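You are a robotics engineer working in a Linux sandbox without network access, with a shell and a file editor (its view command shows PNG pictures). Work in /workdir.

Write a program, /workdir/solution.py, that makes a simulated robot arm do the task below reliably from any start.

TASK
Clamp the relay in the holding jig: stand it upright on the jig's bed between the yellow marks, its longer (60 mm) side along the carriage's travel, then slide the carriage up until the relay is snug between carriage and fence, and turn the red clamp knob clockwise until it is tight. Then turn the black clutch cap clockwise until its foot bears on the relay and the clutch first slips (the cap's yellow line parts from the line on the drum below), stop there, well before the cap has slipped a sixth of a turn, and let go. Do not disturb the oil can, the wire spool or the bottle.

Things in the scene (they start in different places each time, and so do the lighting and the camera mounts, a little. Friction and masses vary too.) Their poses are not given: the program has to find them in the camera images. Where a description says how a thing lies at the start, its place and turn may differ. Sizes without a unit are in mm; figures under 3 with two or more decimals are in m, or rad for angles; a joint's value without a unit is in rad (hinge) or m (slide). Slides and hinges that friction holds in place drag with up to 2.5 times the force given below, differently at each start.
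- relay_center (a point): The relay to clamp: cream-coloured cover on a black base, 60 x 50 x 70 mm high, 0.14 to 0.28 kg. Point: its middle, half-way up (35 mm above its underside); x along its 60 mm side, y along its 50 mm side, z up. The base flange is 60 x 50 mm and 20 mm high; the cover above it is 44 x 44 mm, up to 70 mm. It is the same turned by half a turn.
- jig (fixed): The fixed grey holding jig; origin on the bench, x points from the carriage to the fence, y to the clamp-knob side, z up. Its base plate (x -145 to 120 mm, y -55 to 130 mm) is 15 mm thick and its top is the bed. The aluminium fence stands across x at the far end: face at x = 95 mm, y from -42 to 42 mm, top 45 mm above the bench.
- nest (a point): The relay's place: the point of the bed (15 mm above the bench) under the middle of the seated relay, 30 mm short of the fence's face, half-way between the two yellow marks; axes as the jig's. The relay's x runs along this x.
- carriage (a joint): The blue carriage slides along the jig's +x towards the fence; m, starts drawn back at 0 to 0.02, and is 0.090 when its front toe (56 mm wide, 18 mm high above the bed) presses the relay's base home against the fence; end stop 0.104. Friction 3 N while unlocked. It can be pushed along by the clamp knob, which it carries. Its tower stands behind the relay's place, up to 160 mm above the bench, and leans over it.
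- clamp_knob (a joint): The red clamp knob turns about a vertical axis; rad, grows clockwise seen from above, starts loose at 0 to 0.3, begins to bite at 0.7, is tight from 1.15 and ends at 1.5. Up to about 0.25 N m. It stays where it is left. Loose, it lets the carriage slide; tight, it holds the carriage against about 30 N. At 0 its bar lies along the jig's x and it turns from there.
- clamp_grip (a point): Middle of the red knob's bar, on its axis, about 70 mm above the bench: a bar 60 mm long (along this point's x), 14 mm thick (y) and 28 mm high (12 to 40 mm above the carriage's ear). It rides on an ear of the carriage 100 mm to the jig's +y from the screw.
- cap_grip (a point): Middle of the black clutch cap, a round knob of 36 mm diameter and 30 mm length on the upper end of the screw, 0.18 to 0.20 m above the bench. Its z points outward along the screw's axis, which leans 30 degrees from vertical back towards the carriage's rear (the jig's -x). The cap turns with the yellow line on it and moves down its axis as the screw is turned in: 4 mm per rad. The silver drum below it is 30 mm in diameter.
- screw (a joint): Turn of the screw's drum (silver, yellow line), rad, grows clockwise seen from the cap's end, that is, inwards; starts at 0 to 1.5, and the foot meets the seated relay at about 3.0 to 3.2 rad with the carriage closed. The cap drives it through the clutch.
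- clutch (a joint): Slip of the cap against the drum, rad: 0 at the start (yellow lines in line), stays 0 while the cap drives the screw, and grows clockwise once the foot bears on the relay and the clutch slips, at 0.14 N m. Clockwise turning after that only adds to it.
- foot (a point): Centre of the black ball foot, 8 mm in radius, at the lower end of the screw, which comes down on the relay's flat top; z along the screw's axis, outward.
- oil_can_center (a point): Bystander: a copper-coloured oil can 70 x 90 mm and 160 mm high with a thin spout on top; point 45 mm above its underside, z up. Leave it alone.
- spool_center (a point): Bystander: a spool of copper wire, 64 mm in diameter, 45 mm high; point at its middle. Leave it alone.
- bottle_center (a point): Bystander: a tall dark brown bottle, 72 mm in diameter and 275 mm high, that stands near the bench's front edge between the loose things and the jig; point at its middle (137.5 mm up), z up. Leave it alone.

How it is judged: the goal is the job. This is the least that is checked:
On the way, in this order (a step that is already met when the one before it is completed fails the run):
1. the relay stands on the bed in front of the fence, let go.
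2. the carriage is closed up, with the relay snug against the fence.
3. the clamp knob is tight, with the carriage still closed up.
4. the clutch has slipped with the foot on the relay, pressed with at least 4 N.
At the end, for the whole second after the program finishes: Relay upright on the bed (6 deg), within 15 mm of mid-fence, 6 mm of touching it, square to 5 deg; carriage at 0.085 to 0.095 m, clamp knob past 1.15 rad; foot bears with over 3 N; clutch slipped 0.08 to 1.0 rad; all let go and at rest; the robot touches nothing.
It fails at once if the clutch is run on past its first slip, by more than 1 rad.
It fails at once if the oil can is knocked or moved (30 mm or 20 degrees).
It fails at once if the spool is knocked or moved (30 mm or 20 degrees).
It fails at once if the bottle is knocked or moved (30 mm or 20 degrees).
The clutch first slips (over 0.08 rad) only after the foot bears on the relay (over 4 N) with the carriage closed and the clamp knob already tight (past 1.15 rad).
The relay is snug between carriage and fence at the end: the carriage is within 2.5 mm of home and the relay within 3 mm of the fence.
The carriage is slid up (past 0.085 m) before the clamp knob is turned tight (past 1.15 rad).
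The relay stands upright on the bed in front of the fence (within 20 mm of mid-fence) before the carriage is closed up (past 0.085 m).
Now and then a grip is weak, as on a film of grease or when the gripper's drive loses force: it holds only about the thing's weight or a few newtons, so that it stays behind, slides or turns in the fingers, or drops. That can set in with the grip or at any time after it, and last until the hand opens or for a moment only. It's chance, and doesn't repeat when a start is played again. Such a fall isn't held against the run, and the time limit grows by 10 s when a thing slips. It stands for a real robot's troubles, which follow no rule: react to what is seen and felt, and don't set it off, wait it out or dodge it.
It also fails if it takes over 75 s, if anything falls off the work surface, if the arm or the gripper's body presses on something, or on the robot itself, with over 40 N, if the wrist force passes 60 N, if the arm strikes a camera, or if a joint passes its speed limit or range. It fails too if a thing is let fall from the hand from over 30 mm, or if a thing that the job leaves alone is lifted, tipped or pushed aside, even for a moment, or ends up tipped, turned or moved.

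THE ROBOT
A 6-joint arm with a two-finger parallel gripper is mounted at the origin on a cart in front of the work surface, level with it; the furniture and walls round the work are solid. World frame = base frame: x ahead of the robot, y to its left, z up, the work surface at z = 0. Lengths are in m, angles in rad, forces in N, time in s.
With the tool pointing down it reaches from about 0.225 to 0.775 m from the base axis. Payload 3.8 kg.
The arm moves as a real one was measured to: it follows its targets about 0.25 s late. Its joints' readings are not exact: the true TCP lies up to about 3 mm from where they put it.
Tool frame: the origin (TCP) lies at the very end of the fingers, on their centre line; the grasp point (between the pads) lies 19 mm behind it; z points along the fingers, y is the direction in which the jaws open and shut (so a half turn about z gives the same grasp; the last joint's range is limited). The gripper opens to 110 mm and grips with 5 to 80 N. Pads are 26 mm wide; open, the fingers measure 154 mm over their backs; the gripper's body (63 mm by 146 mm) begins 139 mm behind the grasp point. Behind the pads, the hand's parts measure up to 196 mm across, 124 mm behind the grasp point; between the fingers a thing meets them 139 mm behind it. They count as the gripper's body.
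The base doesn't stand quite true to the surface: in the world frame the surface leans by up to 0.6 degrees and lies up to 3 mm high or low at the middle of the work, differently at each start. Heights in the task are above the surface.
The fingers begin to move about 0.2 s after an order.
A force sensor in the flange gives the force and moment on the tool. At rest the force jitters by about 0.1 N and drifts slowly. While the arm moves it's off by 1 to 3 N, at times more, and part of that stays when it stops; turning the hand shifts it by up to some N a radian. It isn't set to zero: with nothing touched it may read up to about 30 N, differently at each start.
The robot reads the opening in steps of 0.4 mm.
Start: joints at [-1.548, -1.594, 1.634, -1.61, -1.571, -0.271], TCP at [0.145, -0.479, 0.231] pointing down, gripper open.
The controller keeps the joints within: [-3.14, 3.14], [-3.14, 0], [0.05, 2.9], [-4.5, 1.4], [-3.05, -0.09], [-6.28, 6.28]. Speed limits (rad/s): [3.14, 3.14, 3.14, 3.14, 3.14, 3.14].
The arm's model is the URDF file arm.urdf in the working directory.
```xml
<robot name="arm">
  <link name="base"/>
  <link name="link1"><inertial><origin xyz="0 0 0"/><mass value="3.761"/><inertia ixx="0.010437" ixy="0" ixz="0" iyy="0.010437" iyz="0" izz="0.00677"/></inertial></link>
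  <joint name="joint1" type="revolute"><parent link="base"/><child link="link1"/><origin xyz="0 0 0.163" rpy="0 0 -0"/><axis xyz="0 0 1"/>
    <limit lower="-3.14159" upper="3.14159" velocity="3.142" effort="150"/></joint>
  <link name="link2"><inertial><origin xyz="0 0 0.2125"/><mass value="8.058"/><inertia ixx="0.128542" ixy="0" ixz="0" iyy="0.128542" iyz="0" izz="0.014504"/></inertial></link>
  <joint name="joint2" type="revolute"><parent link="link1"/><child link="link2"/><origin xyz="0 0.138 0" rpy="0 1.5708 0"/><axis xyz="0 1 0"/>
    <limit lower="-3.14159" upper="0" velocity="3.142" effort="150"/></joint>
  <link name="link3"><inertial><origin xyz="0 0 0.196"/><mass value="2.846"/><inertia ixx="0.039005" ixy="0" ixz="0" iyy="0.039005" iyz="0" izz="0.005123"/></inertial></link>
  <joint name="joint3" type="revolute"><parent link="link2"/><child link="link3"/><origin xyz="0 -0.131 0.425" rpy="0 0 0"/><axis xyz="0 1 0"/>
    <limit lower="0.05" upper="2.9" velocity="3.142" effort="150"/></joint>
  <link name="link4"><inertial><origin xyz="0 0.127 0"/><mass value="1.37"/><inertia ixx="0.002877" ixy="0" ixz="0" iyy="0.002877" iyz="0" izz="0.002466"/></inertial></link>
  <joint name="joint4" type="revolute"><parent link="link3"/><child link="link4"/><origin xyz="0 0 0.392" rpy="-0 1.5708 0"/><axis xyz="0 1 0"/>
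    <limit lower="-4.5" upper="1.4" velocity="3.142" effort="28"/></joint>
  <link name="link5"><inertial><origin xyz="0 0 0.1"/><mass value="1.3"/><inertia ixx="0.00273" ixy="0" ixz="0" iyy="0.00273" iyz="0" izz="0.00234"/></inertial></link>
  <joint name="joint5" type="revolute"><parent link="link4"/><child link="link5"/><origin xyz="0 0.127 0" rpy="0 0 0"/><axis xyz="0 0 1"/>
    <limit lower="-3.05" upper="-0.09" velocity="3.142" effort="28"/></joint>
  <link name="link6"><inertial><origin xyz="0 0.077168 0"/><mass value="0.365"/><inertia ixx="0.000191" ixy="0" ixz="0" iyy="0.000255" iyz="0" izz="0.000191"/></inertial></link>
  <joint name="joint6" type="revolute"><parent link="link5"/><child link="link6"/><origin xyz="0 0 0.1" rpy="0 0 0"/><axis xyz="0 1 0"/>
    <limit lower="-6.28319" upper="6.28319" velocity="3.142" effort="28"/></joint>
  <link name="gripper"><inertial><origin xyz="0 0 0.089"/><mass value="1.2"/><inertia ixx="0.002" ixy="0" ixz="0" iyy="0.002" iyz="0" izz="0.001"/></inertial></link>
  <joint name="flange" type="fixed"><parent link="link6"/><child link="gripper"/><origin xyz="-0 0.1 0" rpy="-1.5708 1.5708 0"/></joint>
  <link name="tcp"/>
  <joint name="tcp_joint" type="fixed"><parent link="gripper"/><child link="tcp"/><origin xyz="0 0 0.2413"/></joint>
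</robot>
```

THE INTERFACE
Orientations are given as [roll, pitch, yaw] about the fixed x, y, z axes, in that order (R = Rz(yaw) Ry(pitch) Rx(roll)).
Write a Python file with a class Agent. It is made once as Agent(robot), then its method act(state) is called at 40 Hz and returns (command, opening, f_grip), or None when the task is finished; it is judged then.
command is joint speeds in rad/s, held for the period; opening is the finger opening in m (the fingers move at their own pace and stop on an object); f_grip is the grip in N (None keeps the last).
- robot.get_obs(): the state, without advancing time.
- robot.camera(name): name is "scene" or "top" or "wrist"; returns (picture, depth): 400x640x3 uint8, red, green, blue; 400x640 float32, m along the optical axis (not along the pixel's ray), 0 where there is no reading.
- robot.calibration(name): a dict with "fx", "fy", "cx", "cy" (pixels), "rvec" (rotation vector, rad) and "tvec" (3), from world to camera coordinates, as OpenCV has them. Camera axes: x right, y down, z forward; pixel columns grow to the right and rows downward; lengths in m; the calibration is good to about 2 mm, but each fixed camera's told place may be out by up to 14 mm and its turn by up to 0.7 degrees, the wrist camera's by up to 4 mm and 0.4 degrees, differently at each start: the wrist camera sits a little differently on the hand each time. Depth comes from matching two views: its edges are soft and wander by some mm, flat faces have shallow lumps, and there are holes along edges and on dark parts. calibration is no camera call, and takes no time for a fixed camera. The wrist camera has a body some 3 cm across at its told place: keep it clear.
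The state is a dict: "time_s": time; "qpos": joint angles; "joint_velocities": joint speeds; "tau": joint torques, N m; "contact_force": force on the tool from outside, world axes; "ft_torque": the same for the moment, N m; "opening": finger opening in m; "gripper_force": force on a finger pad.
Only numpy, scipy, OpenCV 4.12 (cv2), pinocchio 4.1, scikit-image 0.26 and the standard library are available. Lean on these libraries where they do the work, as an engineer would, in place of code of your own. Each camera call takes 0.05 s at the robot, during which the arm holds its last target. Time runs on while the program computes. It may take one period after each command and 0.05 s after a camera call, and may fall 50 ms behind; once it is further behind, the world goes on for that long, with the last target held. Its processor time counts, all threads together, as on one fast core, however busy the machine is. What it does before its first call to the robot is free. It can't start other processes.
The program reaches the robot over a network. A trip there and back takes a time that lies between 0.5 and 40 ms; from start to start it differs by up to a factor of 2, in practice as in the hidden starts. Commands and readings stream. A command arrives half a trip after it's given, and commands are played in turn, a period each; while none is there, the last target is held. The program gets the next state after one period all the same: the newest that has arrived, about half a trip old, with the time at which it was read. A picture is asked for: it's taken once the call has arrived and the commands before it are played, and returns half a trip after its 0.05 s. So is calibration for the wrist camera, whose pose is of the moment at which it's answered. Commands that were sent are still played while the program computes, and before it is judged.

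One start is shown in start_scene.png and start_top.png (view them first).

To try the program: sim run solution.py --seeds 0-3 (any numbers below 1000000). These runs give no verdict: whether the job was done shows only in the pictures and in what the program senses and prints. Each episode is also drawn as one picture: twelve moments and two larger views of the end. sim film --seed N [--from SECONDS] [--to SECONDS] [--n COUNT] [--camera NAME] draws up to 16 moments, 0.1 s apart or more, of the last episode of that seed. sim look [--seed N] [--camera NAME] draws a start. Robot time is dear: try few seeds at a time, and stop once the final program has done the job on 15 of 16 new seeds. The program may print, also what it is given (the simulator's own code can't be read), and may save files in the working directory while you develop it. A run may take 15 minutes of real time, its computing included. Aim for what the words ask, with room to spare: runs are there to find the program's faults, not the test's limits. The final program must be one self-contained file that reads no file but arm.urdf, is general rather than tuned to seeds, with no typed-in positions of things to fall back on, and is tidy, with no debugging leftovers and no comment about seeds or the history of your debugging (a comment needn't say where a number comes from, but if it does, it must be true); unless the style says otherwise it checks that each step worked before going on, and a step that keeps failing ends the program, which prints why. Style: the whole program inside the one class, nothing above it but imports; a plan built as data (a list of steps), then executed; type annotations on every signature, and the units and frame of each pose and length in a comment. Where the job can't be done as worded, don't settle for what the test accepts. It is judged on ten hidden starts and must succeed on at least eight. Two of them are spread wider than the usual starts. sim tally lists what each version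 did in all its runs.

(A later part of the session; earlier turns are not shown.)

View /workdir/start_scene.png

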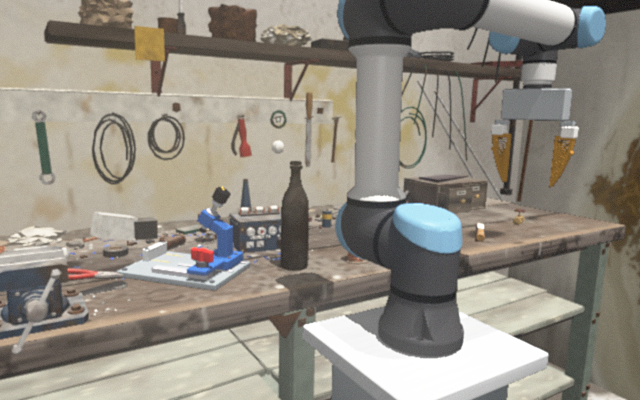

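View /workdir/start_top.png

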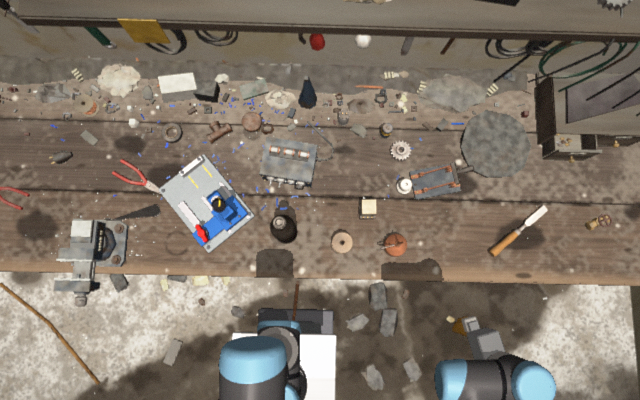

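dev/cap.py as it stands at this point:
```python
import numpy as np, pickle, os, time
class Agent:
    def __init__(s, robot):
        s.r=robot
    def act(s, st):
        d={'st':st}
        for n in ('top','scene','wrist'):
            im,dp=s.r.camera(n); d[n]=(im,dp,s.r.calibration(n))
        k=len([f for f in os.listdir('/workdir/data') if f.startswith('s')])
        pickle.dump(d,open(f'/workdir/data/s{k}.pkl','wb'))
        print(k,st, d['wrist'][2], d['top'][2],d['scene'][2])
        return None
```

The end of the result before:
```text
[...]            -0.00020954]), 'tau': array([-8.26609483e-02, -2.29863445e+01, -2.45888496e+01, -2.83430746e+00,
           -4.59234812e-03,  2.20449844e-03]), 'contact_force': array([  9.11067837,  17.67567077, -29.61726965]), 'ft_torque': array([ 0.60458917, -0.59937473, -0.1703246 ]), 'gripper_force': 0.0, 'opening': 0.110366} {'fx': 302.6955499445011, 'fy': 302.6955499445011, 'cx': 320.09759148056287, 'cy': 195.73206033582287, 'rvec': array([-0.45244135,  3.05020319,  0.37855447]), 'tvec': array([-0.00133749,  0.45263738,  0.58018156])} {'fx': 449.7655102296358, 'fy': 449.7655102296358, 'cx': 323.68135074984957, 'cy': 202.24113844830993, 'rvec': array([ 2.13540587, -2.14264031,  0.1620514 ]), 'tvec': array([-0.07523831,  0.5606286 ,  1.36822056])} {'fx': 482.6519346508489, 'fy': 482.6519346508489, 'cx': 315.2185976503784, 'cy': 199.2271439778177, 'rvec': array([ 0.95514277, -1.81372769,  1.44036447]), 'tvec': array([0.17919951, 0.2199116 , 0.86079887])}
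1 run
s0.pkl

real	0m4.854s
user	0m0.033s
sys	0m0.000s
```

```bash
cd /workdir; sim run dev/cap.py --seeds 1-11 | grep -E "^seed"; ls data; cat > dev/u.py <<'E'
import numpy as np, cv2, pickle
from scipy.spatial.transform import Rotation as Ro
def cloud(im,dp,c):
    R=Ro.from_rotvec(c['rvec']).as_matrix(); t=c['tvec']
    v,u=np.mgrid[:400,:640]
    P=np.stack([(u-c['cx'])/c['fx']*dp,(v-c['cy'])/c['fy']*dp,dp],-1)
    return (P-t)@R
def campos(c):
    R=Ro.from_rotvec(c['rvec']).as_matrix(); return -R.T@c['tvec'],R.T
E
cat > dev/v1.py <<'E'
from u import *
T=[];H=[]
for k in range(12):
    d=pickle.load(open(f'../data/s{k}.pkl','rb'))
    im,dp,c=d['top']; P=cloud(im,dp,c)
    T.append(cv2.resize(im[110:290,120:460,::-1],None,fx=1.8,fy=1.8,interpolation=cv2.INTER_CUBIC))
    h=cv2.applyColorMap(np.clip((P[...,2]+.02)/.2*255,0,255).astype('u1'),cv2.COLORMAP_TURBO); h[dp==0]=0
    H.append(cv2.resize(h[110:290,120:460],None,fx=1.8,fy=1.8,interpolation=cv2.INTER_NEAREST))
    print(campos(c)[0],campos(d['scene'][2])[0],campos(d['wrist'][2])[0])
g=lambda T:np.vstack([np.hstack(T[i:i+3]) for i in range(0,12,3)])
cv2.imwrite('../pics/a.png',g(T));cv2.imwrite('../pics/b.png',g(H))
print(campos(d['wrist'][2]))
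E
cd dev; python v1.py
```

View /workdir/pics/a.png

View /workdir/pics/b.png

```text
seed 1: ran (1.52 s)
seed 2: ran (1.51 s)
seed 3: ran (1.53 s)
seed 4: ran (1.52 s)
seed 5: ran (1.53 s)
seed 6: ran (1.55 s)
seed 7: ran (1.52 s)
seed 8: ran (1.54 s)
seed 9: ran (1.54 s)
seed 10: ran (1.55 s)
seed 11: ran (1.51 s)
s0.pkl
s1.pkl
s10.pkl
s11.pkl
s2.pkl
s3.pkl
s4.pkl
s5.pkl
s6.pkl
s7.pkl
s8.pkl
s9.pkl
[ 0.34244843 -0.08207792  1.43804903] [-0.57921109  0.57081976  0.40015944] [ 0.16663894 -0.55622465  0.4520383 ]
[ 0.32279492 -0.10323708  1.46123243] [-0.5872054   0.57644078  0.3963372 ] [ 0.16664135 -0.55623086  0.4520264 ]
[ 0.32525854 -0.0972075   1.45111846] [-0.57825044  0.59153421  0.38770102] [ 0.16663965 -0.55622731  0.45203437]
[ 0.34388068 -0.08096451  1.42589616] [-0.55639704  0.59397223  0.3971156 ] [ 0.16664039 -0.55622436  0.45203209]
[ 0.34424651 -0.08219611  1.42162497] [-0.56623267  0.60179518  0.42562615] [ 0.16664059 -0.55622169  0.45203166]
[ 0.31311339 -0.09842     1.44906211] [-0.5684882   0.60236854  0.39684695] [ 0.16664037 -0.55623144  0.45203028]
[ 0.32748293 -0.10522787  1.46039189] [-0.55664254  0.60690847  0.42918538] [ 0.16664019 -0.55622494  0.45203281]
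[ 0.32471875 -0.08860679  1.42374716] [-0.59716528  0.58316839  0.38713539] [ 0.16664177 -0.55622172  0.45202664]
[ 0.31658513 -0.08212196  1.45010429] [-0.58812119  0.5976244   0.41147416] [ 0.1666416  -0.55623187  0.45202518]
[ 0.33597304 -0.09998855  1.45930186] [-0.58985601  0.59994003  0.40212399] [ 0.16663957 -0.55622434  0.4520356 ]
[ 0.32527571 -0.08110192  1.45286639] [-0.58500333  0.6109563   0.39462963] [ 0.16664047 -0.55622477  0.45203121]
[ 0.30385921 -0.08293543  1.42204526] [-0.59500016  0.60023694  0.3990683 ] [ 0.16664271 -0.55622719  0.4520218 ]
(array([ 0.16664271, -0.55622719,  0.4520218 ]), array([[-0.9569872 , -0.28163211, -0.06970542],
       [-0.29012741,  0.92790912,  0.23411697],
       [-0.00125456,  0.2442704 , -0.96970635]]))
```

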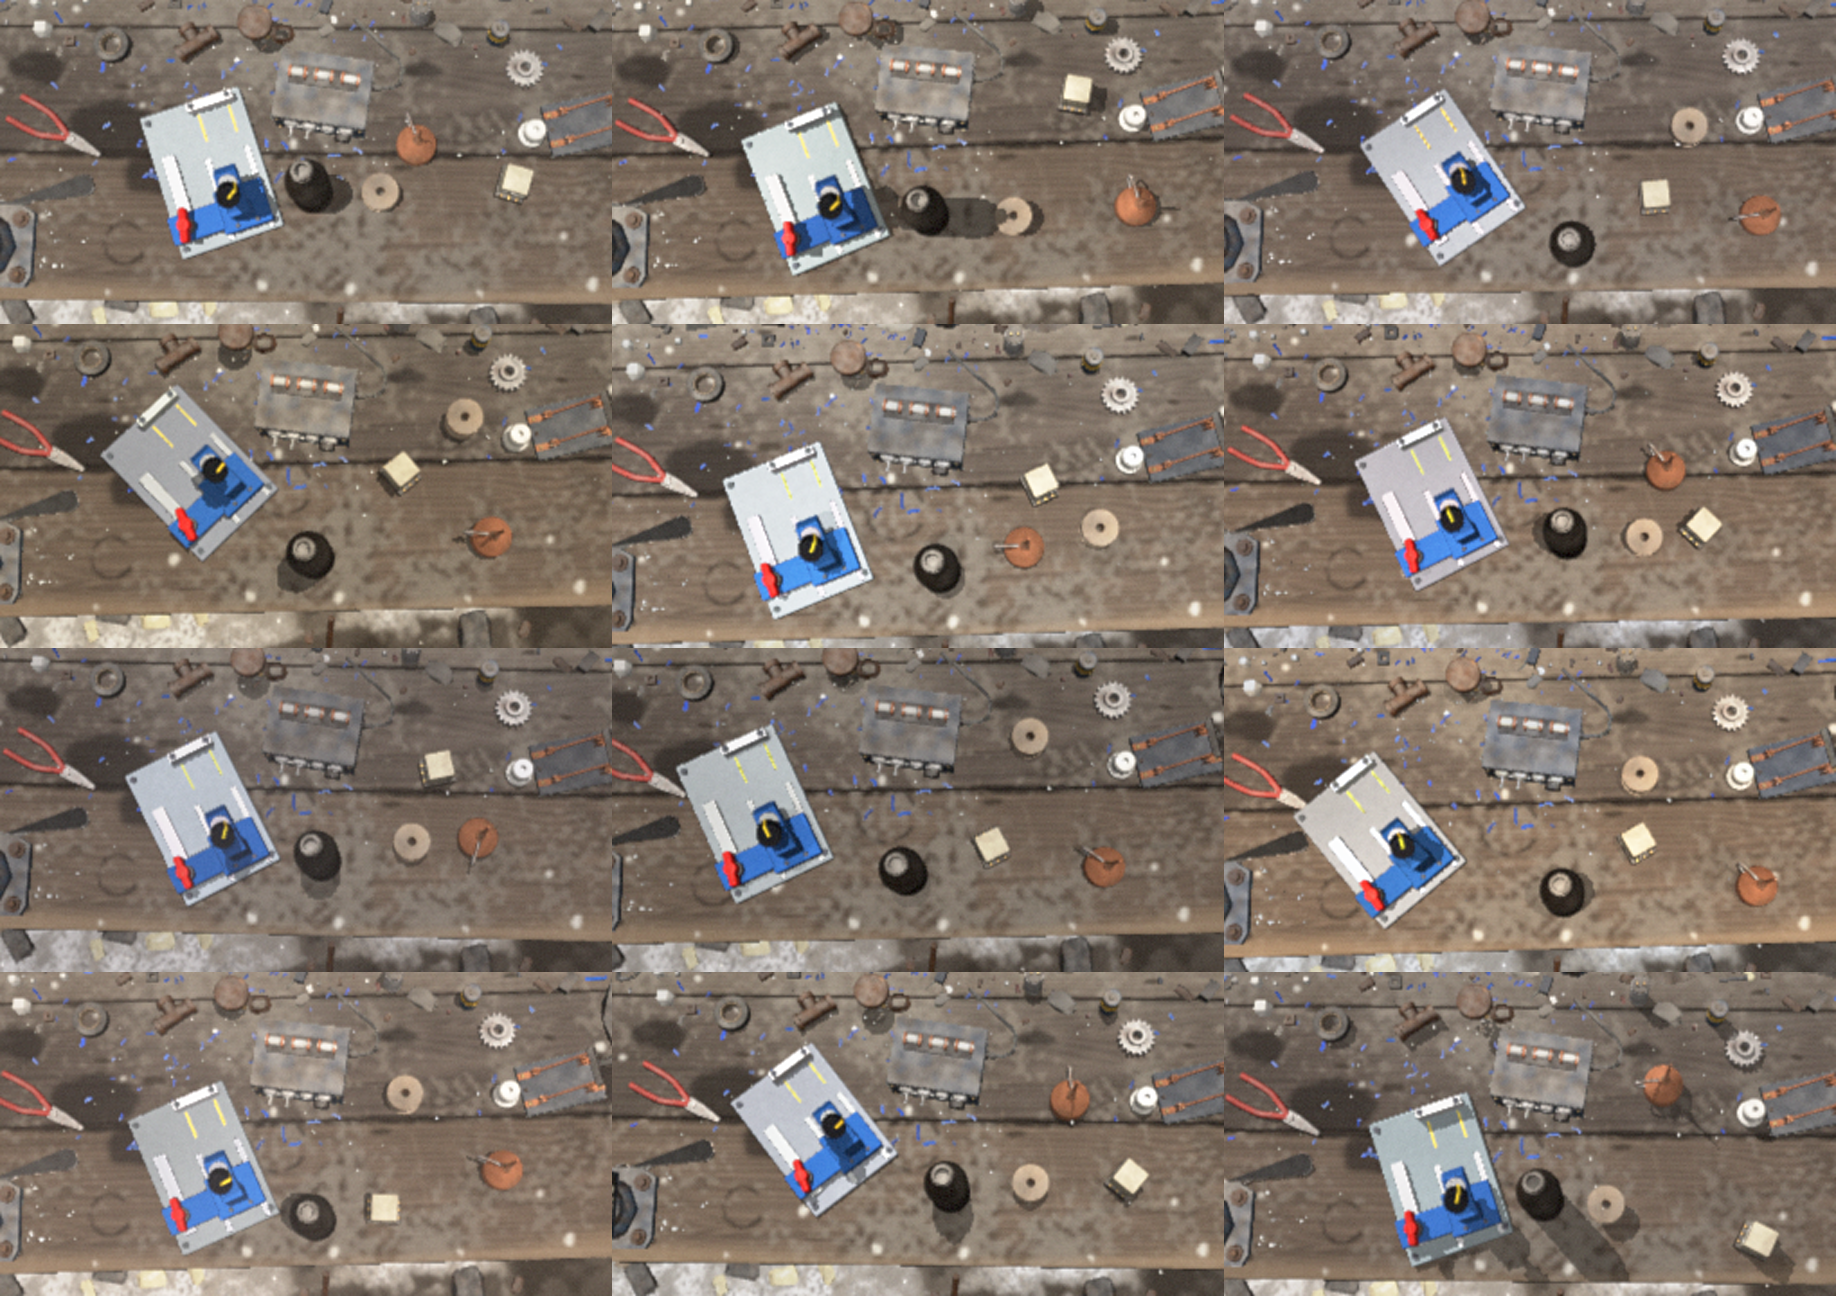

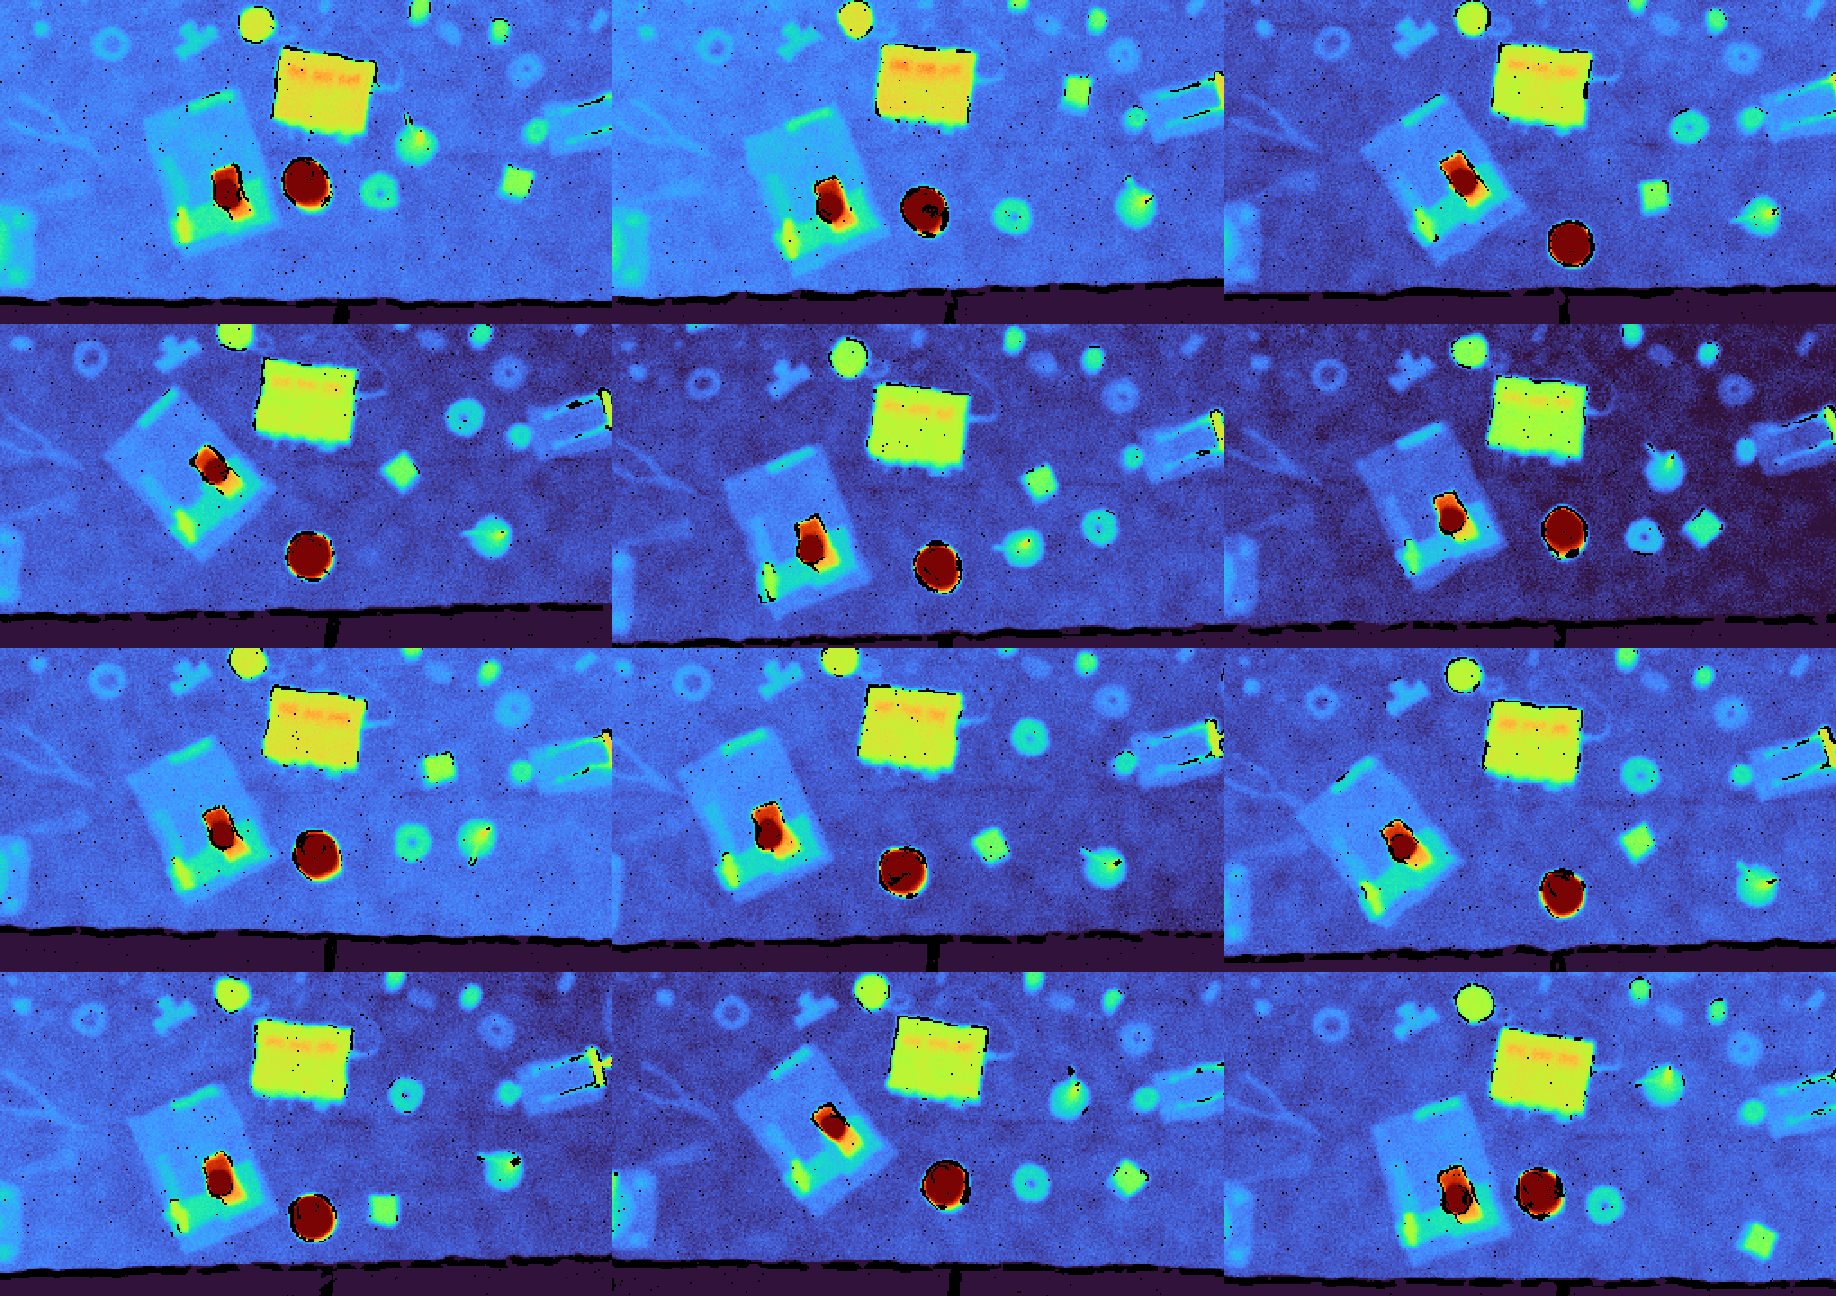

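```bash
cd /workdir/dev; cat > v2.py <<'E'
from u import *
from scipy import ndimage as ni
np.set_printoptions(precision=3,suppress=True,linewidth=150)
for k in range(12):
    d=pickle.load(open(f'../data/s{k}.pkl','rb'))
    im,dp,c=d['top']; P=cloud(im,dp,c)
    ok=(dp>0)&(np.hypot(P[...,0],P[...,1])<.85)&(P[...,0]>.25)
    Q=P[ok&(abs(P[...,2])<.05)]; co=np.array([0,0,np.median(Q[:,2])])
    for tol in(.02,.01,.006,.005):
        A=np.c_[Q[:,:2],np.ones(len(Q))]; m=abs(Q[:,2]-A@co)<tol; co=np.linalg.lstsq(A[m],Q[m,2],rcond=None)[0]
    h=P[...,2]-P[...,:2]@co[:2]-co[2]
    hsv=cv2.cvtColor(im,cv2.COLOR_RGB2HSV)
    print(k,co)
    L,n=ni.label(ok&(h>.03))
    for i in range(1,n+1):
        m=L==i
        if m.sum()<60 or (k>1 and P[m][:,0].mean()>.68): continue
        top=np.percentile(h[m],90); t=m&(h>top-.012)
        if k>1 and not(-.45<P[m][:,1].mean()<.4): continue
        print('  ',m.sum(),t.sum(),P[t].mean(0),round(top,3),round(h[m].max(),3),np.median(hsv[t],0))
E
python v2.py
```

```text
0 [-0.002  0.007  0.009]
   2509 1883 [ 0.835 -0.005  0.61 ] 0.606 0.61 [ 15.  49. 116.]
   308 223 [0.803 0.115 0.094] 0.089 0.093 [ 12.  65. 147.]
   2256 1322 [ 0.688 -0.002  0.104] 0.102 0.118 [ 16.  24. 151.]
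   131 113 [0.679 0.198 0.05 ] 0.045 0.049 [  0.   1. 255.]
   219 76 [ 0.651 -0.52   0.109] 0.105 0.129 [ 15.   31.5 118.5]
   347 88 [ 0.601 -0.164  0.076] 0.069 0.096 [ 10.  130.  159.5]
   128 100 [ 0.622 -0.372  0.051] 0.051 0.055 [ 21.    9.5 247. ]
   551 101 [0.518 0.019 0.269] 0.26 0.272 [ 17.  31. 148.]
   1296 147 [0.495 0.138 0.207] 0.182 0.218 [90. 27. 44.]
   244 169 [ 0.53  -0.332  0.072] 0.07 0.074 [ 22.  40. 235.]
   279 254 [ 0.516 -0.097  0.05 ] 0.047 0.052 [ 16.  60. 187.]
   2446 661 [0.351 0.583 0.153] 0.143 0.153 [ 16.  18. 155.]
1 [0.003 0.011 0.006]
   2422 1803 [ 0.834 -0.004  0.614] 0.608 0.612 [ 15.  52. 121.]
   302 227 [0.81  0.123 0.097] 0.09 0.093 [ 12.  69. 153.]
   2185 1137 [0.688 0.001 0.107] 0.103 0.122 [ 16.  30. 157.]
   238 153 [ 0.674 -0.264  0.073] 0.071 0.076 [ 22.  40. 241.]
   211 74 [ 0.657 -0.513  0.105] 0.103 0.127 [ 15.   31.5 130. ]
   129 107 [0.643 0.217 0.052] 0.045 0.049 [ 15.   1. 253.]
   98 73 [ 0.624 -0.367  0.051] 0.051 0.055 [ 21.  11. 249.]
   362 92 [ 0.471 -0.36   0.073] 0.07 0.1 [ 11.  129.5 164. ]
   1253 143 [0.468 0.146 0.206] 0.178 0.213 [50. 41. 42.]
   400 91 [0.462 0.004 0.271] 0.265 0.274 [ 16.  36. 134.]
   276 240 [ 0.458 -0.142  0.049] 0.047 0.056 [ 16.  63. 195.]
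   2373 684 [0.346 0.585 0.155] 0.143 0.155 [ 17.  19. 165.]
2 [ 0.009 -0.005 -0.006]
   2175 1333 [ 0.677 -0.012  0.097] 0.102 0.12 [ 13.  22. 151.]
   128 108 [0.64  0.205 0.04 ] 0.046 0.052 [120.    2.  219.5]
   129 94 [ 0.619 -0.38   0.051] 0.053 0.057 [ 18.    6.5 250. ]
   252 216 [ 0.605 -0.269  0.044] 0.048 0.053 [ 15.  56. 187.]
   1312 152 [0.493 0.105 0.199] 0.183 0.218 [120.  36.  49.]
   241 160 [ 0.482 -0.204  0.068] 0.073 0.078 [ 22.  39. 232.]
   317 91 [ 0.446 -0.39   0.07 ] 0.07 0.103 [ 10. 127. 158.]
   402 100 [ 0.395 -0.06   0.261] 0.264 0.274 [ 14.   28.  162.5]
3 [-0.009  0.009  0.002]
   2279 1660 [0.663 0.016 0.09 ] 0.099 0.114 [ 17.  40. 148.]
   146 121 [0.668 0.281 0.039] 0.045 0.05 [ 30.  12. 230.]
   286 243 [ 0.644 -0.256  0.037] 0.047 0.052 [ 16.  73. 184.]
   125 92 [ 0.607 -0.35   0.041] 0.052 0.055 [ 22.   17.  249.5]
   1286 173 [0.539 0.158 0.182] 0.16 0.211 [60. 29. 42.]
   255 156 [ 0.546 -0.142  0.066] 0.074 0.079 [ 22.  57. 230.]
   357 100 [ 0.432 -0.296  0.062] 0.067 0.102 [ 11.  136.5 154.5]
   524 115 [0.404 0.008 0.26 ] 0.262 0.272 [ 18.  46. 140.]
4 [-0.01  -0.     0.001]
   2267 1410 [0.667 0.004 0.091] 0.102 0.119 [ 15.  15. 137.]
   142 115 [0.622 0.232 0.036] 0.045 0.052 [105.   1. 253.]
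   103 72 [ 0.604 -0.366  0.043] 0.052 0.059 [ 25.5   1.  253. ]
   260 157 [ 0.564 -0.201  0.067] 0.075 0.081 [ 23.  28. 249.]
   264 227 [ 0.486 -0.301  0.04 ] 0.048 0.054 [ 16.  60. 214.]
   1314 152 [0.453 0.164 0.196] 0.188 0.212 [113.  31.  45.]
   344 103 [ 0.455 -0.166  0.065] 0.067 0.109 [ 10. 132. 181.]
   489 98 [ 0.421 -0.023  0.258] 0.262 0.27 [ 17.   32.  178.5]
5 [-0.001  0.01  -0.012]
   2134 1272 [ 0.678 -0.004  0.084] 0.102 0.12 [ 15.  13. 133.]
   141 121 [0.657 0.212 0.03 ] 0.046 0.051 [108.   3. 233.]
   108 80 [ 0.616 -0.372  0.03 ] 0.05 0.055 [ 30.   2. 251.]
   326 110 [ 0.584 -0.228  0.047] 0.064 0.091 [ 10.  139.5 168.5]
   1202 138 [0.484 0.127 0.19 ] 0.187 0.217 [104.   45.5  44.5]
   451 97 [ 0.465 -0.048  0.25 ] 0.263 0.273 [ 15.  43. 164.]
   252 175 [ 0.476 -0.288  0.052] 0.071 0.078 [ 22.  42. 246.]
   253 223 [ 0.465 -0.184  0.028] 0.047 0.053 [ 15.  70. 214.]
6 [-0.004 -0.005  0.008]
   2182 1417 [ 0.674 -0.006  0.102] 0.102 0.119 [ 11.  19. 119.]
   131 108 [0.639 0.216 0.046] 0.046 0.053 [143.    4.  176.5]
   252 163 [ 0.616 -0.224  0.076] 0.073 0.079 [ 20.  43. 223.]
   107 89 [ 0.617 -0.372  0.053] 0.05 0.055 [150.   3. 235.]
   1213 135 [0.474 0.125 0.202] 0.175 0.216 [130.  24.  57.]
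   323 85 [ 0.494 -0.296  0.078] 0.07 0.097 [ 10. 121. 136.]
   288 250 [ 0.485 -0.181  0.051] 0.048 0.054 [ 15.   56.  179.5]
   535 101 [ 0.451 -0.022  0.269] 0.262 0.273 [ 13.  26. 135.]
7 [ 0.016  0.009 -0.01 ]
   2331 1575 [0.679 0.    0.097] 0.102 0.121 [ 14.  19. 124.]
   293 249 [ 0.672 -0.204  0.043] 0.049 0.054 [ 15.  60. 174.]
   145 120 [0.666 0.295 0.045] 0.047 0.052 [116.   2. 238.]
   123 92 [ 0.625 -0.371  0.045] 0.053 0.057 [ 20.    9.  243.5]
   1381 164 [0.485 0.208 0.198] 0.181 0.218 [105.  44.  39.]
   272 180 [ 0.479 -0.133  0.066] 0.074 0.079 [ 21.  47. 223.]
   521 111 [0.428 0.01  0.26 ] 0.264 0.273 [ 16.  30. 139.]
   354 120 [ 0.444 -0.329  0.058] 0.066 0.095 [ 10. 134. 147.]
8 [-0.004 -0.001  0.002]
   2154 1366 [ 0.679 -0.008  0.096] 0.102 0.121 [ 82.5  11.  139. ]
   147 125 [0.636 0.316 0.039] 0.044 0.05 [ 90.   3. 239.]
   270 242 [ 0.622 -0.195  0.042] 0.046 0.054 [ 16.  76. 220.]
   102 82 [ 0.616 -0.375  0.046] 0.05 0.054 [ 30.   7. 253.]
   1308 148 [0.487 0.192 0.196] 0.171 0.214 [109.   35.5  46.5]
   258 156 [ 0.499 -0.184  0.071] 0.075 0.079 [ 23.  42. 250.]
   361 107 [ 0.418 -0.39   0.068] 0.069 0.101 [ 10. 143. 178.]
   483 93 [ 0.41  -0.053  0.265] 0.264 0.274 [ 16.  51. 184.]
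9 [-0.006  0.014  0.004]
   2209 1336 [0.676 0.002 0.096] 0.101 0.117 [ 13.  31. 159.]
   236 203 [ 0.616 -0.178  0.04 ] 0.047 0.053 [ 15.  64. 192.]
   118 87 [ 0.614 -0.362  0.043] 0.052 0.057 [ 19.   9. 252.]
   134 111 [0.621 0.198 0.044] 0.046 0.052 [  0.   1. 253.]
   1276 145 [0.456 0.127 0.197] 0.177 0.213 [131.  20.  63.]
   322 118 [ 0.48  -0.346  0.06 ] 0.067 0.092 [ 10. 130. 173.]
   479 101 [ 0.401 -0.017  0.264] 0.263 0.274 [ 14.  36. 156.]
   245 160 [ 0.413 -0.132  0.068] 0.072 0.075 [ 21.  45. 236.]
10 [-0.003 -0.005 -0.001]
   319 72 [ 0.633 -0.231  0.071] 0.071 0.097 [ 10.  133.  144.5]
   128 101 [ 0.632 -0.364  0.045] 0.049 0.052 [ 20.   4. 253.]
   1246 146 [0.553 0.165 0.188] 0.166 0.213 [110.   30.5  42. ]
   260 169 [ 0.486 -0.326  0.07 ] 0.074 0.081 [ 22.  39. 240.]
   443 86 [ 0.465 -0.015  0.259] 0.261 0.271 [ 17.   33.5 157. ]
   263 242 [ 0.48  -0.159  0.04 ] 0.046 0.051 [ 16.  62. 202.]
11 [-0.004 -0.004  0.003]
   2276 1408 [0.658 0.002 0.098] 0.103 0.119 [ 14.  26. 149.]
   352 98 [ 0.648 -0.212  0.07 ] 0.069 0.097 [ 10. 128. 135.]
   144 122 [0.599 0.183 0.042] 0.047 0.052 [ 15.   3. 245.]
   129 101 [ 0.598 -0.366  0.05 ] 0.052 0.056 [ 18.  11. 241.]
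   1219 136 [0.426 0.12  0.2  ] 0.184 0.212 [106.5  48.5  42.5]
   461 96 [ 0.442 -0.003  0.263] 0.262 0.272 [ 15.  32. 113.]
   274 242 [ 0.435 -0.109  0.044] 0.046 0.05 [ 15.  60. 182.]
   274 176 [ 0.376 -0.368  0.069] 0.069 0.075 [ 22.  44. 229.]
```

```bash
cd /workdir/dev; cat > v3.py <<'E'
from u import *
import pinocchio as pin
np.set_printoptions(precision=4,suppress=True,linewidth=150)
m=pin.buildModelFromUrdf('../arm.urdf');da=m.createData()
I=[]
for k in range(12):
    d=pickle.load(open(f'../data/s{k}.pkl','rb'))
    pin.framesForwardKinematics(m,da,d['st']['qpos']);T=da.oMf[m.getFrameId('tcp')].homogeneous
    p,R=campos(d['wrist'][2])
    if k<2: print(T);print(T[:3,:3].T@(p-T[:3,3]));print(T[:3,:3].T@R)
    c=d['wrist'][2];print(c['fx'],c['cx'],c['cy'],d['st']['opening'])
    I.append(cv2.resize(d['wrist'][0][190:290,200:440,::-1],None,fx=2.5,fy=2.5,interpolation=cv2.INTER_CUBIC))
    if k==0:
        P=cloud(*d['top']); s=(P[...,2]>.4)&(P[...,0]>.5)&(abs(P[...,1])<.6); print(np.percentile(P[s][:,0],[0.1,1,10]))
        P=cloud(*d['scene']); s=(P[...,2]>.25)&(P[...,0]>.5)&(P[...,0]<.9)&(abs(P[...,1])<.6)&(d['scene'][1]>0); print(np.percentile(P[s],[0.1,1,10,50],axis=0))
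        im,dp,c=d['wrist'];P=(cloud(im,dp,c)-T[:3,3])@T[:3,:3]
        h=cv2.applyColorMap(np.clip(dp/.3*255,0,255).astype('u1'),cv2.COLORMAP_TURBO);cv2.imwrite('../pics/b.png',np.vstack([h,im[...,::-1]]))
        for v in range(220,400,12): print(v,[P[v,u] for u in (225,)] ,dp[v,225],P[v,150],P[v,80])
cv2.imwrite('../pics/a.png',np.vstack([np.hstack(I[i:i+3]) for i in range(0,12,3)]))
E
python v3.py
```

View /workdir/pics/a.png

View /workdir/pics/b.png

```text
[[-0.2896  0.9572 -0.      0.1448]
 [ 0.9572  0.2896  0.     -0.4786]
 [ 0.      0.     -1.      0.2311]
 [ 0.      0.      0.      1.    ]]
[-0.0806 -0.0016 -0.2209]
[[-0.0006  0.9697  0.2443]
 [-1.     -0.0008  0.0011]
 [ 0.0013 -0.2443  0.9697]]
302.6955499445011 320.09759148056287 195.73206033582287 0.110366
[0.8209 0.8225 0.8271]
[[ 0.5076 -0.4773  0.2579]
 [ 0.8037 -0.4262  0.533 ]
 [ 0.8129 -0.2874  0.5632]
 [ 0.8299  0.0379  0.5889]]
220 [array([0.2931, 0.364 , 0.8808])] 1.1600783 [0.0721 0.2651 0.2289] [0.0723 0.3751 0.2292]
232 [array([-0.0079,  0.062 , -0.0313])] 0.20177445 [0.0921 0.268  0.2291] [0.0922 0.3788 0.229 ]
244 [array([-0.0092,  0.0548, -0.0544])] 0.17895663 [0.1125 0.2707 0.229 ] [0.1117 0.3809 0.2268]
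256 [array([-0.0058,  0.0523, -0.0634])] 0.17105979 [0.1328 0.2729 0.2279] [0.132  0.3842 0.2261]
268 [array([ 0.0009,  0.0524, -0.0648])] 0.17143321 [-0.0098  0.0821 -0.0855] [0.1539 0.3895 0.2274]
280 [array([ 0.0069,  0.052 , -0.0675])] 0.17021787 [-0.008   0.0779 -0.0937] [0.175  0.3929 0.2265]
292 [array([ 0.0153,  0.0531, -0.0661])] 0.17360689 [-0.0091  0.0712 -0.1056] [0.1972 0.3973 0.2267]
304 [array([0.7993, 0.4671, 1.0915])] 1.4881569 [-0.0092  0.0664 -0.1144] [0.2182 0.3995 0.2242]
316 [array([0.8585, 0.4681, 1.0799])] 1.4913771 [-0.0101  0.0614 -0.1233] [-0.0107  0.0866 -0.1241]
328 [array([0.9295, 0.4744, 1.0831])] 1.5117383 [-0.0057  0.0615 -0.1242] [-0.012   0.08   -0.1324]
340 [array([0.9889, 0.475 , 1.07  ])] 1.5135928 [-0.0003  0.0624 -0.124 ] [-0.0107  0.077  -0.1366]
352 [array([1.0717, 0.4853, 1.0833])] 1.5467037 [ 0.0048  0.0629 -0.1243] [-0.0119  0.0716 -0.1432]
364 [array([1.1419, 0.4896, 1.0797])] 1.5603759 [ 0.0103  0.0637 -0.1242] [-0.0098  0.0701 -0.1457]
376 [array([-0.0806, -0.0016, -0.2209])] 0.0 [ 0.016   0.0646 -0.1241] [-0.0084  0.0681 -0.1486]
388 [array([-0.0211,  0.0202, -0.1646])] 0.06924572 [-0.0219  0.0368 -0.1654] [-0.0218  0.0527 -0.1653]
[[-0.2896  0.9572 -0.      0.1448]
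 [ 0.9572  0.2896  0.     -0.4786]
 [ 0.      0.     -1.      0.2311]
 [ 0.      0.      0.      1.    ]]
[-0.0807 -0.0016 -0.2209]
[[-0.0006  0.9697  0.2443]
 [-1.     -0.0009  0.0011]
 [ 0.0013 -0.2443  0.9697]]
302.6955499445011 320.09759148056287 195.73206033582287 0.110366
302.6955499445011 320.09759148056287 195.73206033582287 0.110366
302.6955499445011 320.09759148056287 195.73206033582287 0.110366
302.6955499445011 320.09759148056287 195.73206033582287 0.110366
302.6955499445011 320.09759148056287 195.73206033582287 0.110366
302.6955499445011 320.09759148056287 195.73206033582287 0.110366
302.6955499445011 320.09759148056287 195.73206033582287 0.110366
302.6955499445011 320.09759148056287 195.73206033582287 0.110366
302.6955499445011 320.09759148056287 195.73206033582287 0.110366
302.6955499445011 320.09759148056287 195.73206033582287 0.110366
302.6955499445011 320.09759148056287 195.73206033582287 0.110366
```

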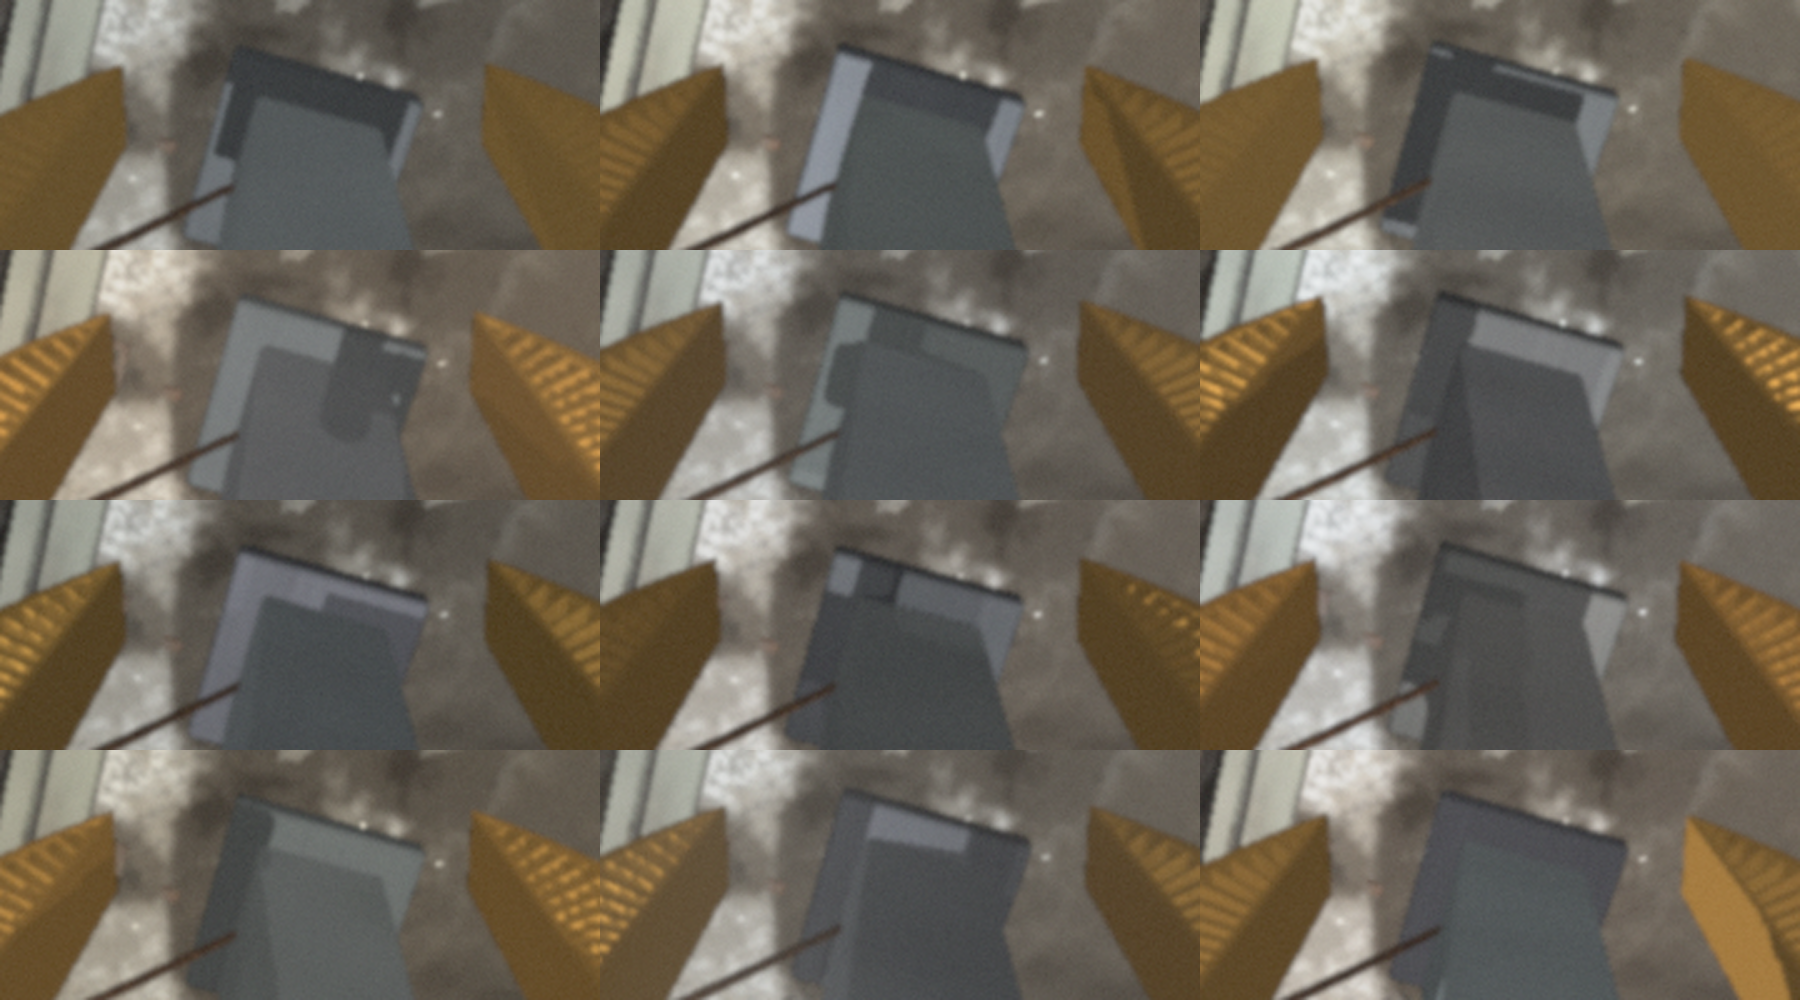

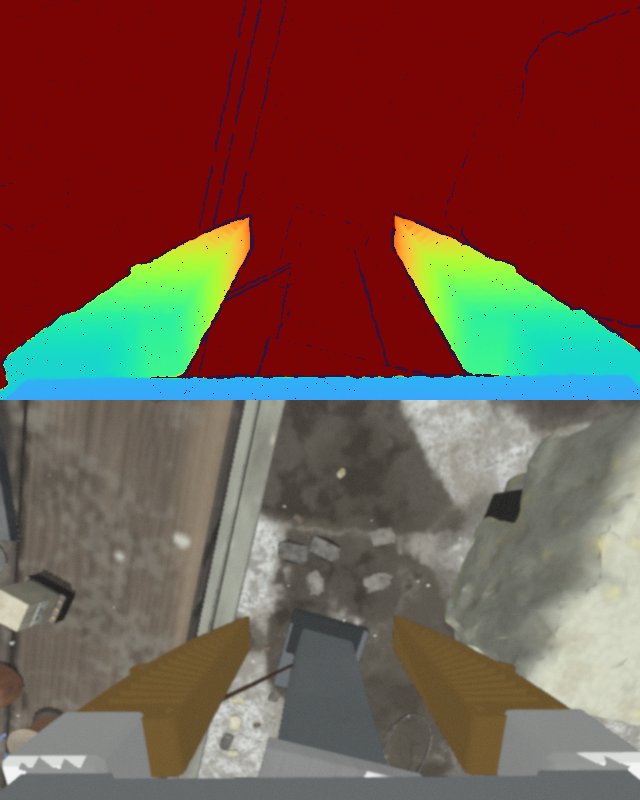

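```bash
cd /workdir/dev; cat > core.py <<'E'
import numpy as np, cv2, pickle, os
import pinocchio as pin
from scipy import ndimage as ni
from scipy.spatial.transform import Rotation as Ro
np.set_printoptions(precision=4,suppress=True,linewidth=150)
def pose(R,p):
    T=np.eye(4);T[:3,:3]=R;T[:3,3]=p;return T
def down(yaw): return Ro.from_euler('z',yaw).as_matrix()@np.diag([-1.,1,-1])
class Core:
    def __init__(s,robot):
        s.r=robot; s.m=pin.buildModelFromUrdf('arm.urdf'); s.d=s.m.createData(); s.f=s.m.getFrameId('tcp')
        s.g=s.run(); s.q=None; s.open=.11; s.force=30; s.log=[]; s.shots={}; s.tag=''
    def fk(s,q):
        pin.framesForwardKinematics(s.m,s.d,q); return s.d.oMf[s.f].homogeneous.copy()
    def ik(s,T,q):
        q=q.copy()
        for i in range(30):
            C=s.fk(q); e=np.r_[T[:3,3]-C[:3,3],pin.log3(T[:3,:3]@C[:3,:3].T)]
            if abs(e).max()<1e-6:break
            J=pin.computeFrameJacobian(s.m,s.d,q,s.f,pin.LOCAL_WORLD_ALIGNED)
            dq=np.linalg.solve(J.T@J+1e-6*np.eye(6),J.T@e); q+=dq*min(1,.4/abs(dq).max())
        return q
    def act(s,st):
        s.st=st
        if s.q is None: s.q=st['qpos'].copy()
        try: q=next(s.g)
        except StopIteration:
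            k=len([f for f in os.listdir('data') if f.startswith(s.name)])
            pickle.dump((s.log,s.shots),open(f'data/{s.name}{k}.pkl','wb')); print('saved',k); return None
        v=np.clip((q-s.q)*40,-2.5,2.5); s.q=s.q+v/40
        s.log.append((s.tag,st,s.q.copy()))
        return v,s.open,s.force
    def wait(s,t):
        for i in range(int(t*40)): yield s.q
    def move(s,T,v=.35,w=1.5):
        A=s.fk(s.q); r=pin.log3(T[:3,:3]@A[:3,:3].T); d=T[:3,3]-A[:3,3]
        n=int(40*max(.3,1.875*np.linalg.norm(d)/v,1.875*np.linalg.norm(r)/w))
        for i in range(1,n+1):
            u=i/n;u=u**3*(10-15*u+6*u*u)
            yield s.ik(pose(pin.exp3(r*u)@A[:3,:3],A[:3,3]+u*d),s.q)
    def shot(s,key,n='wrist'):
        im,dp=s.r.camera(n); c=s.r.calibration(n); s.shots[key]=(im,dp,c,s.st); return im,dp,c
    def coarse(s):
        im,dp,c=s.shot('top','top')
        R=Ro.from_rotvec(c['rvec']).as_matrix(); v,u=np.mgrid[:400,:640]
        P=(np.stack([(u-c['cx'])/c['fx']*dp,(v-c['cy'])/c['fy']*dp,dp],-1)-c['tvec'])@R
        ok=(dp>0)&(np.hypot(P[...,0],P[...,1])<.85)&(P[...,0]>.25)
        Q=P[ok&(abs(P[...,2])<.05)][::7]; co=np.array([0,0,np.median(Q[:,2])])
        for tol in(.02,.01,.006,.005):
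            A=np.c_[Q[:,:2],np.ones(len(Q))]; m=abs(Q[:,2]-A@co)<tol; co=np.linalg.lstsq(A[m],Q[m,2],rcond=None)[0]
        h=P[...,2]-P[...,:2]@co[:2]-co[2]; H,S,V=cv2.split(cv2.cvtColor(im,cv2.COLOR_RGB2HSV))
        def big(m):
            L,n=ni.label(m); return L==1+np.argmax(np.bincount(L.ravel())[1:])
        s.relay=P[big(ok&(abs(h-.07)<.012)&(H>17)&(H<35)&(S>20)&(S<90)&(V>170))].mean(0)
        s.knob=P[big(ok&(abs(h-.075)<.025)&((H<5)|(H>172))&(S>130))].mean(0)
        near=ok&(np.linalg.norm(P[...,:2]-s.knob[:2],axis=-1)<.24)
        pl=P[big(near&(h>.009)&(h<.23)&(S<40)&(V>100)|near&(H>100)&(H<120)&(S>100)&(h>.01))][:,:2]
        cap=P[near&(h>.19)&(h<.225)&(np.linalg.norm(P[...,:2]-s.knob[:2],axis=-1)<.125)].mean(0)
        fence=P[big(near&(abs(h-.043)<.008)&(S<30)&(V>160))].mean(0)
        s.cap=cap; d=fence-cap; s.yaw=np.arctan2(d[1],d[0]); s.fence=fence
        print(s.relay,s.knob,cap,fence,s.yaw)
E
cat > ex1.py <<'E'
import sys; sys.path.insert(0,'/workdir/dev')
from core import *
class Agent(Core):
    name='e'
    def run(s):
        s.coarse(); s.shot('w0')
        def view(p,yaw,z): return pose(down(yaw),[p[0]-.08*np.cos(yaw),p[1]-.08*np.sin(yaw),z])
        y=np.arctan2(s.relay[1],s.relay[0])
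        yield from s.move(view(s.relay,y,.2),.5); yield from s.wait(.5); s.shot('relay')
        T=s.fk(s.q);T[2,3]=.32
        yield from s.move(T,.5)
        ex=np.array([np.cos(s.yaw),np.sin(s.yaw),0])
        yield from s.move(view(s.fence-.1*ex,s.yaw,.32),.5); yield from s.wait(.5); s.shot('jig')
        yield from s.move(view(s.fence-.0*ex,s.yaw,.32),.5); yield from s.wait(.5); s.shot('jig2')
        s.open=.06
        p=s.fence-.03*ex
        yield from s.move(pose(down(s.yaw),[p[0],p[1],.32]));yield from s.move(pose(down(s.yaw),[p[0],p[1],.15])); yield from s.wait(.5); s.shot('nest')
        yield from s.move(pose(down(s.yaw),[p[0],p[1],.32]))
        tilt=Ro.from_euler('z',s.yaw).as_matrix()@Ro.from_euler('y',-np.pi/6).as_matrix()
        cap=s.cap.copy();cap[2]=.205
        for a in (0,1.5,3.):
            yield from s.move(pose(tilt@down(a),cap+tilt[:,2]*.09)); yield from s.wait(.5); s.shot(f'cap{a}')
E
cd ..; sim run dev/ex1.py --seeds 0-2
```

```text
seed 0: ran (16.35 s)
  peaks (forces smoothed over 0.04 s; joint_speed as a share of its limit): {'wrist_N': 2.55, 'joint_speed': 0.6}
  printed:
    [ 0.5305 -0.3319  0.0717] [0.4547 0.23   0.0842] [0.4932 0.1384 0.2125] [0.6776 0.2005 0.0508] 0.3250868835752817
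    saved 2
seed 1: ran (16.37 s, 0.05 s of it while the program computed)
  peaks (forces smoothed over 0.04 s; joint_speed as a share of its limit): {'wrist_N': 2.51, 'joint_speed': 0.59}
  printed:
    [ 0.5464 -0.142   0.0657] [0.4597 0.2206 0.0763] [0.531  0.15   0.2003] [0.6704 0.2784 0.0397] 0.7440529049493463
    saved 1
seed 2: ran (16.77 s, 0.05 s of it while the program computed)
  peaks (forces smoothed over 0.04 s; joint_speed as a share of its limit): {'wrist_N': 2.53, 'joint_speed': 0.56}
  printed:
    [ 0.6745 -0.2642  0.073 ] [0.427  0.2389 0.0855] [0.466  0.145  0.2129] [0.6421 0.2212 0.0521] 0.40801656639286316
    saved 0
seed 0 drawn, picture: /workdir/pics/film_15_0.png
seed 1 drawn, picture: /workdir/pics/film_15_1.png
seed 2 drawn, picture: /workdir/pics/film_15_2.png
3 run
```

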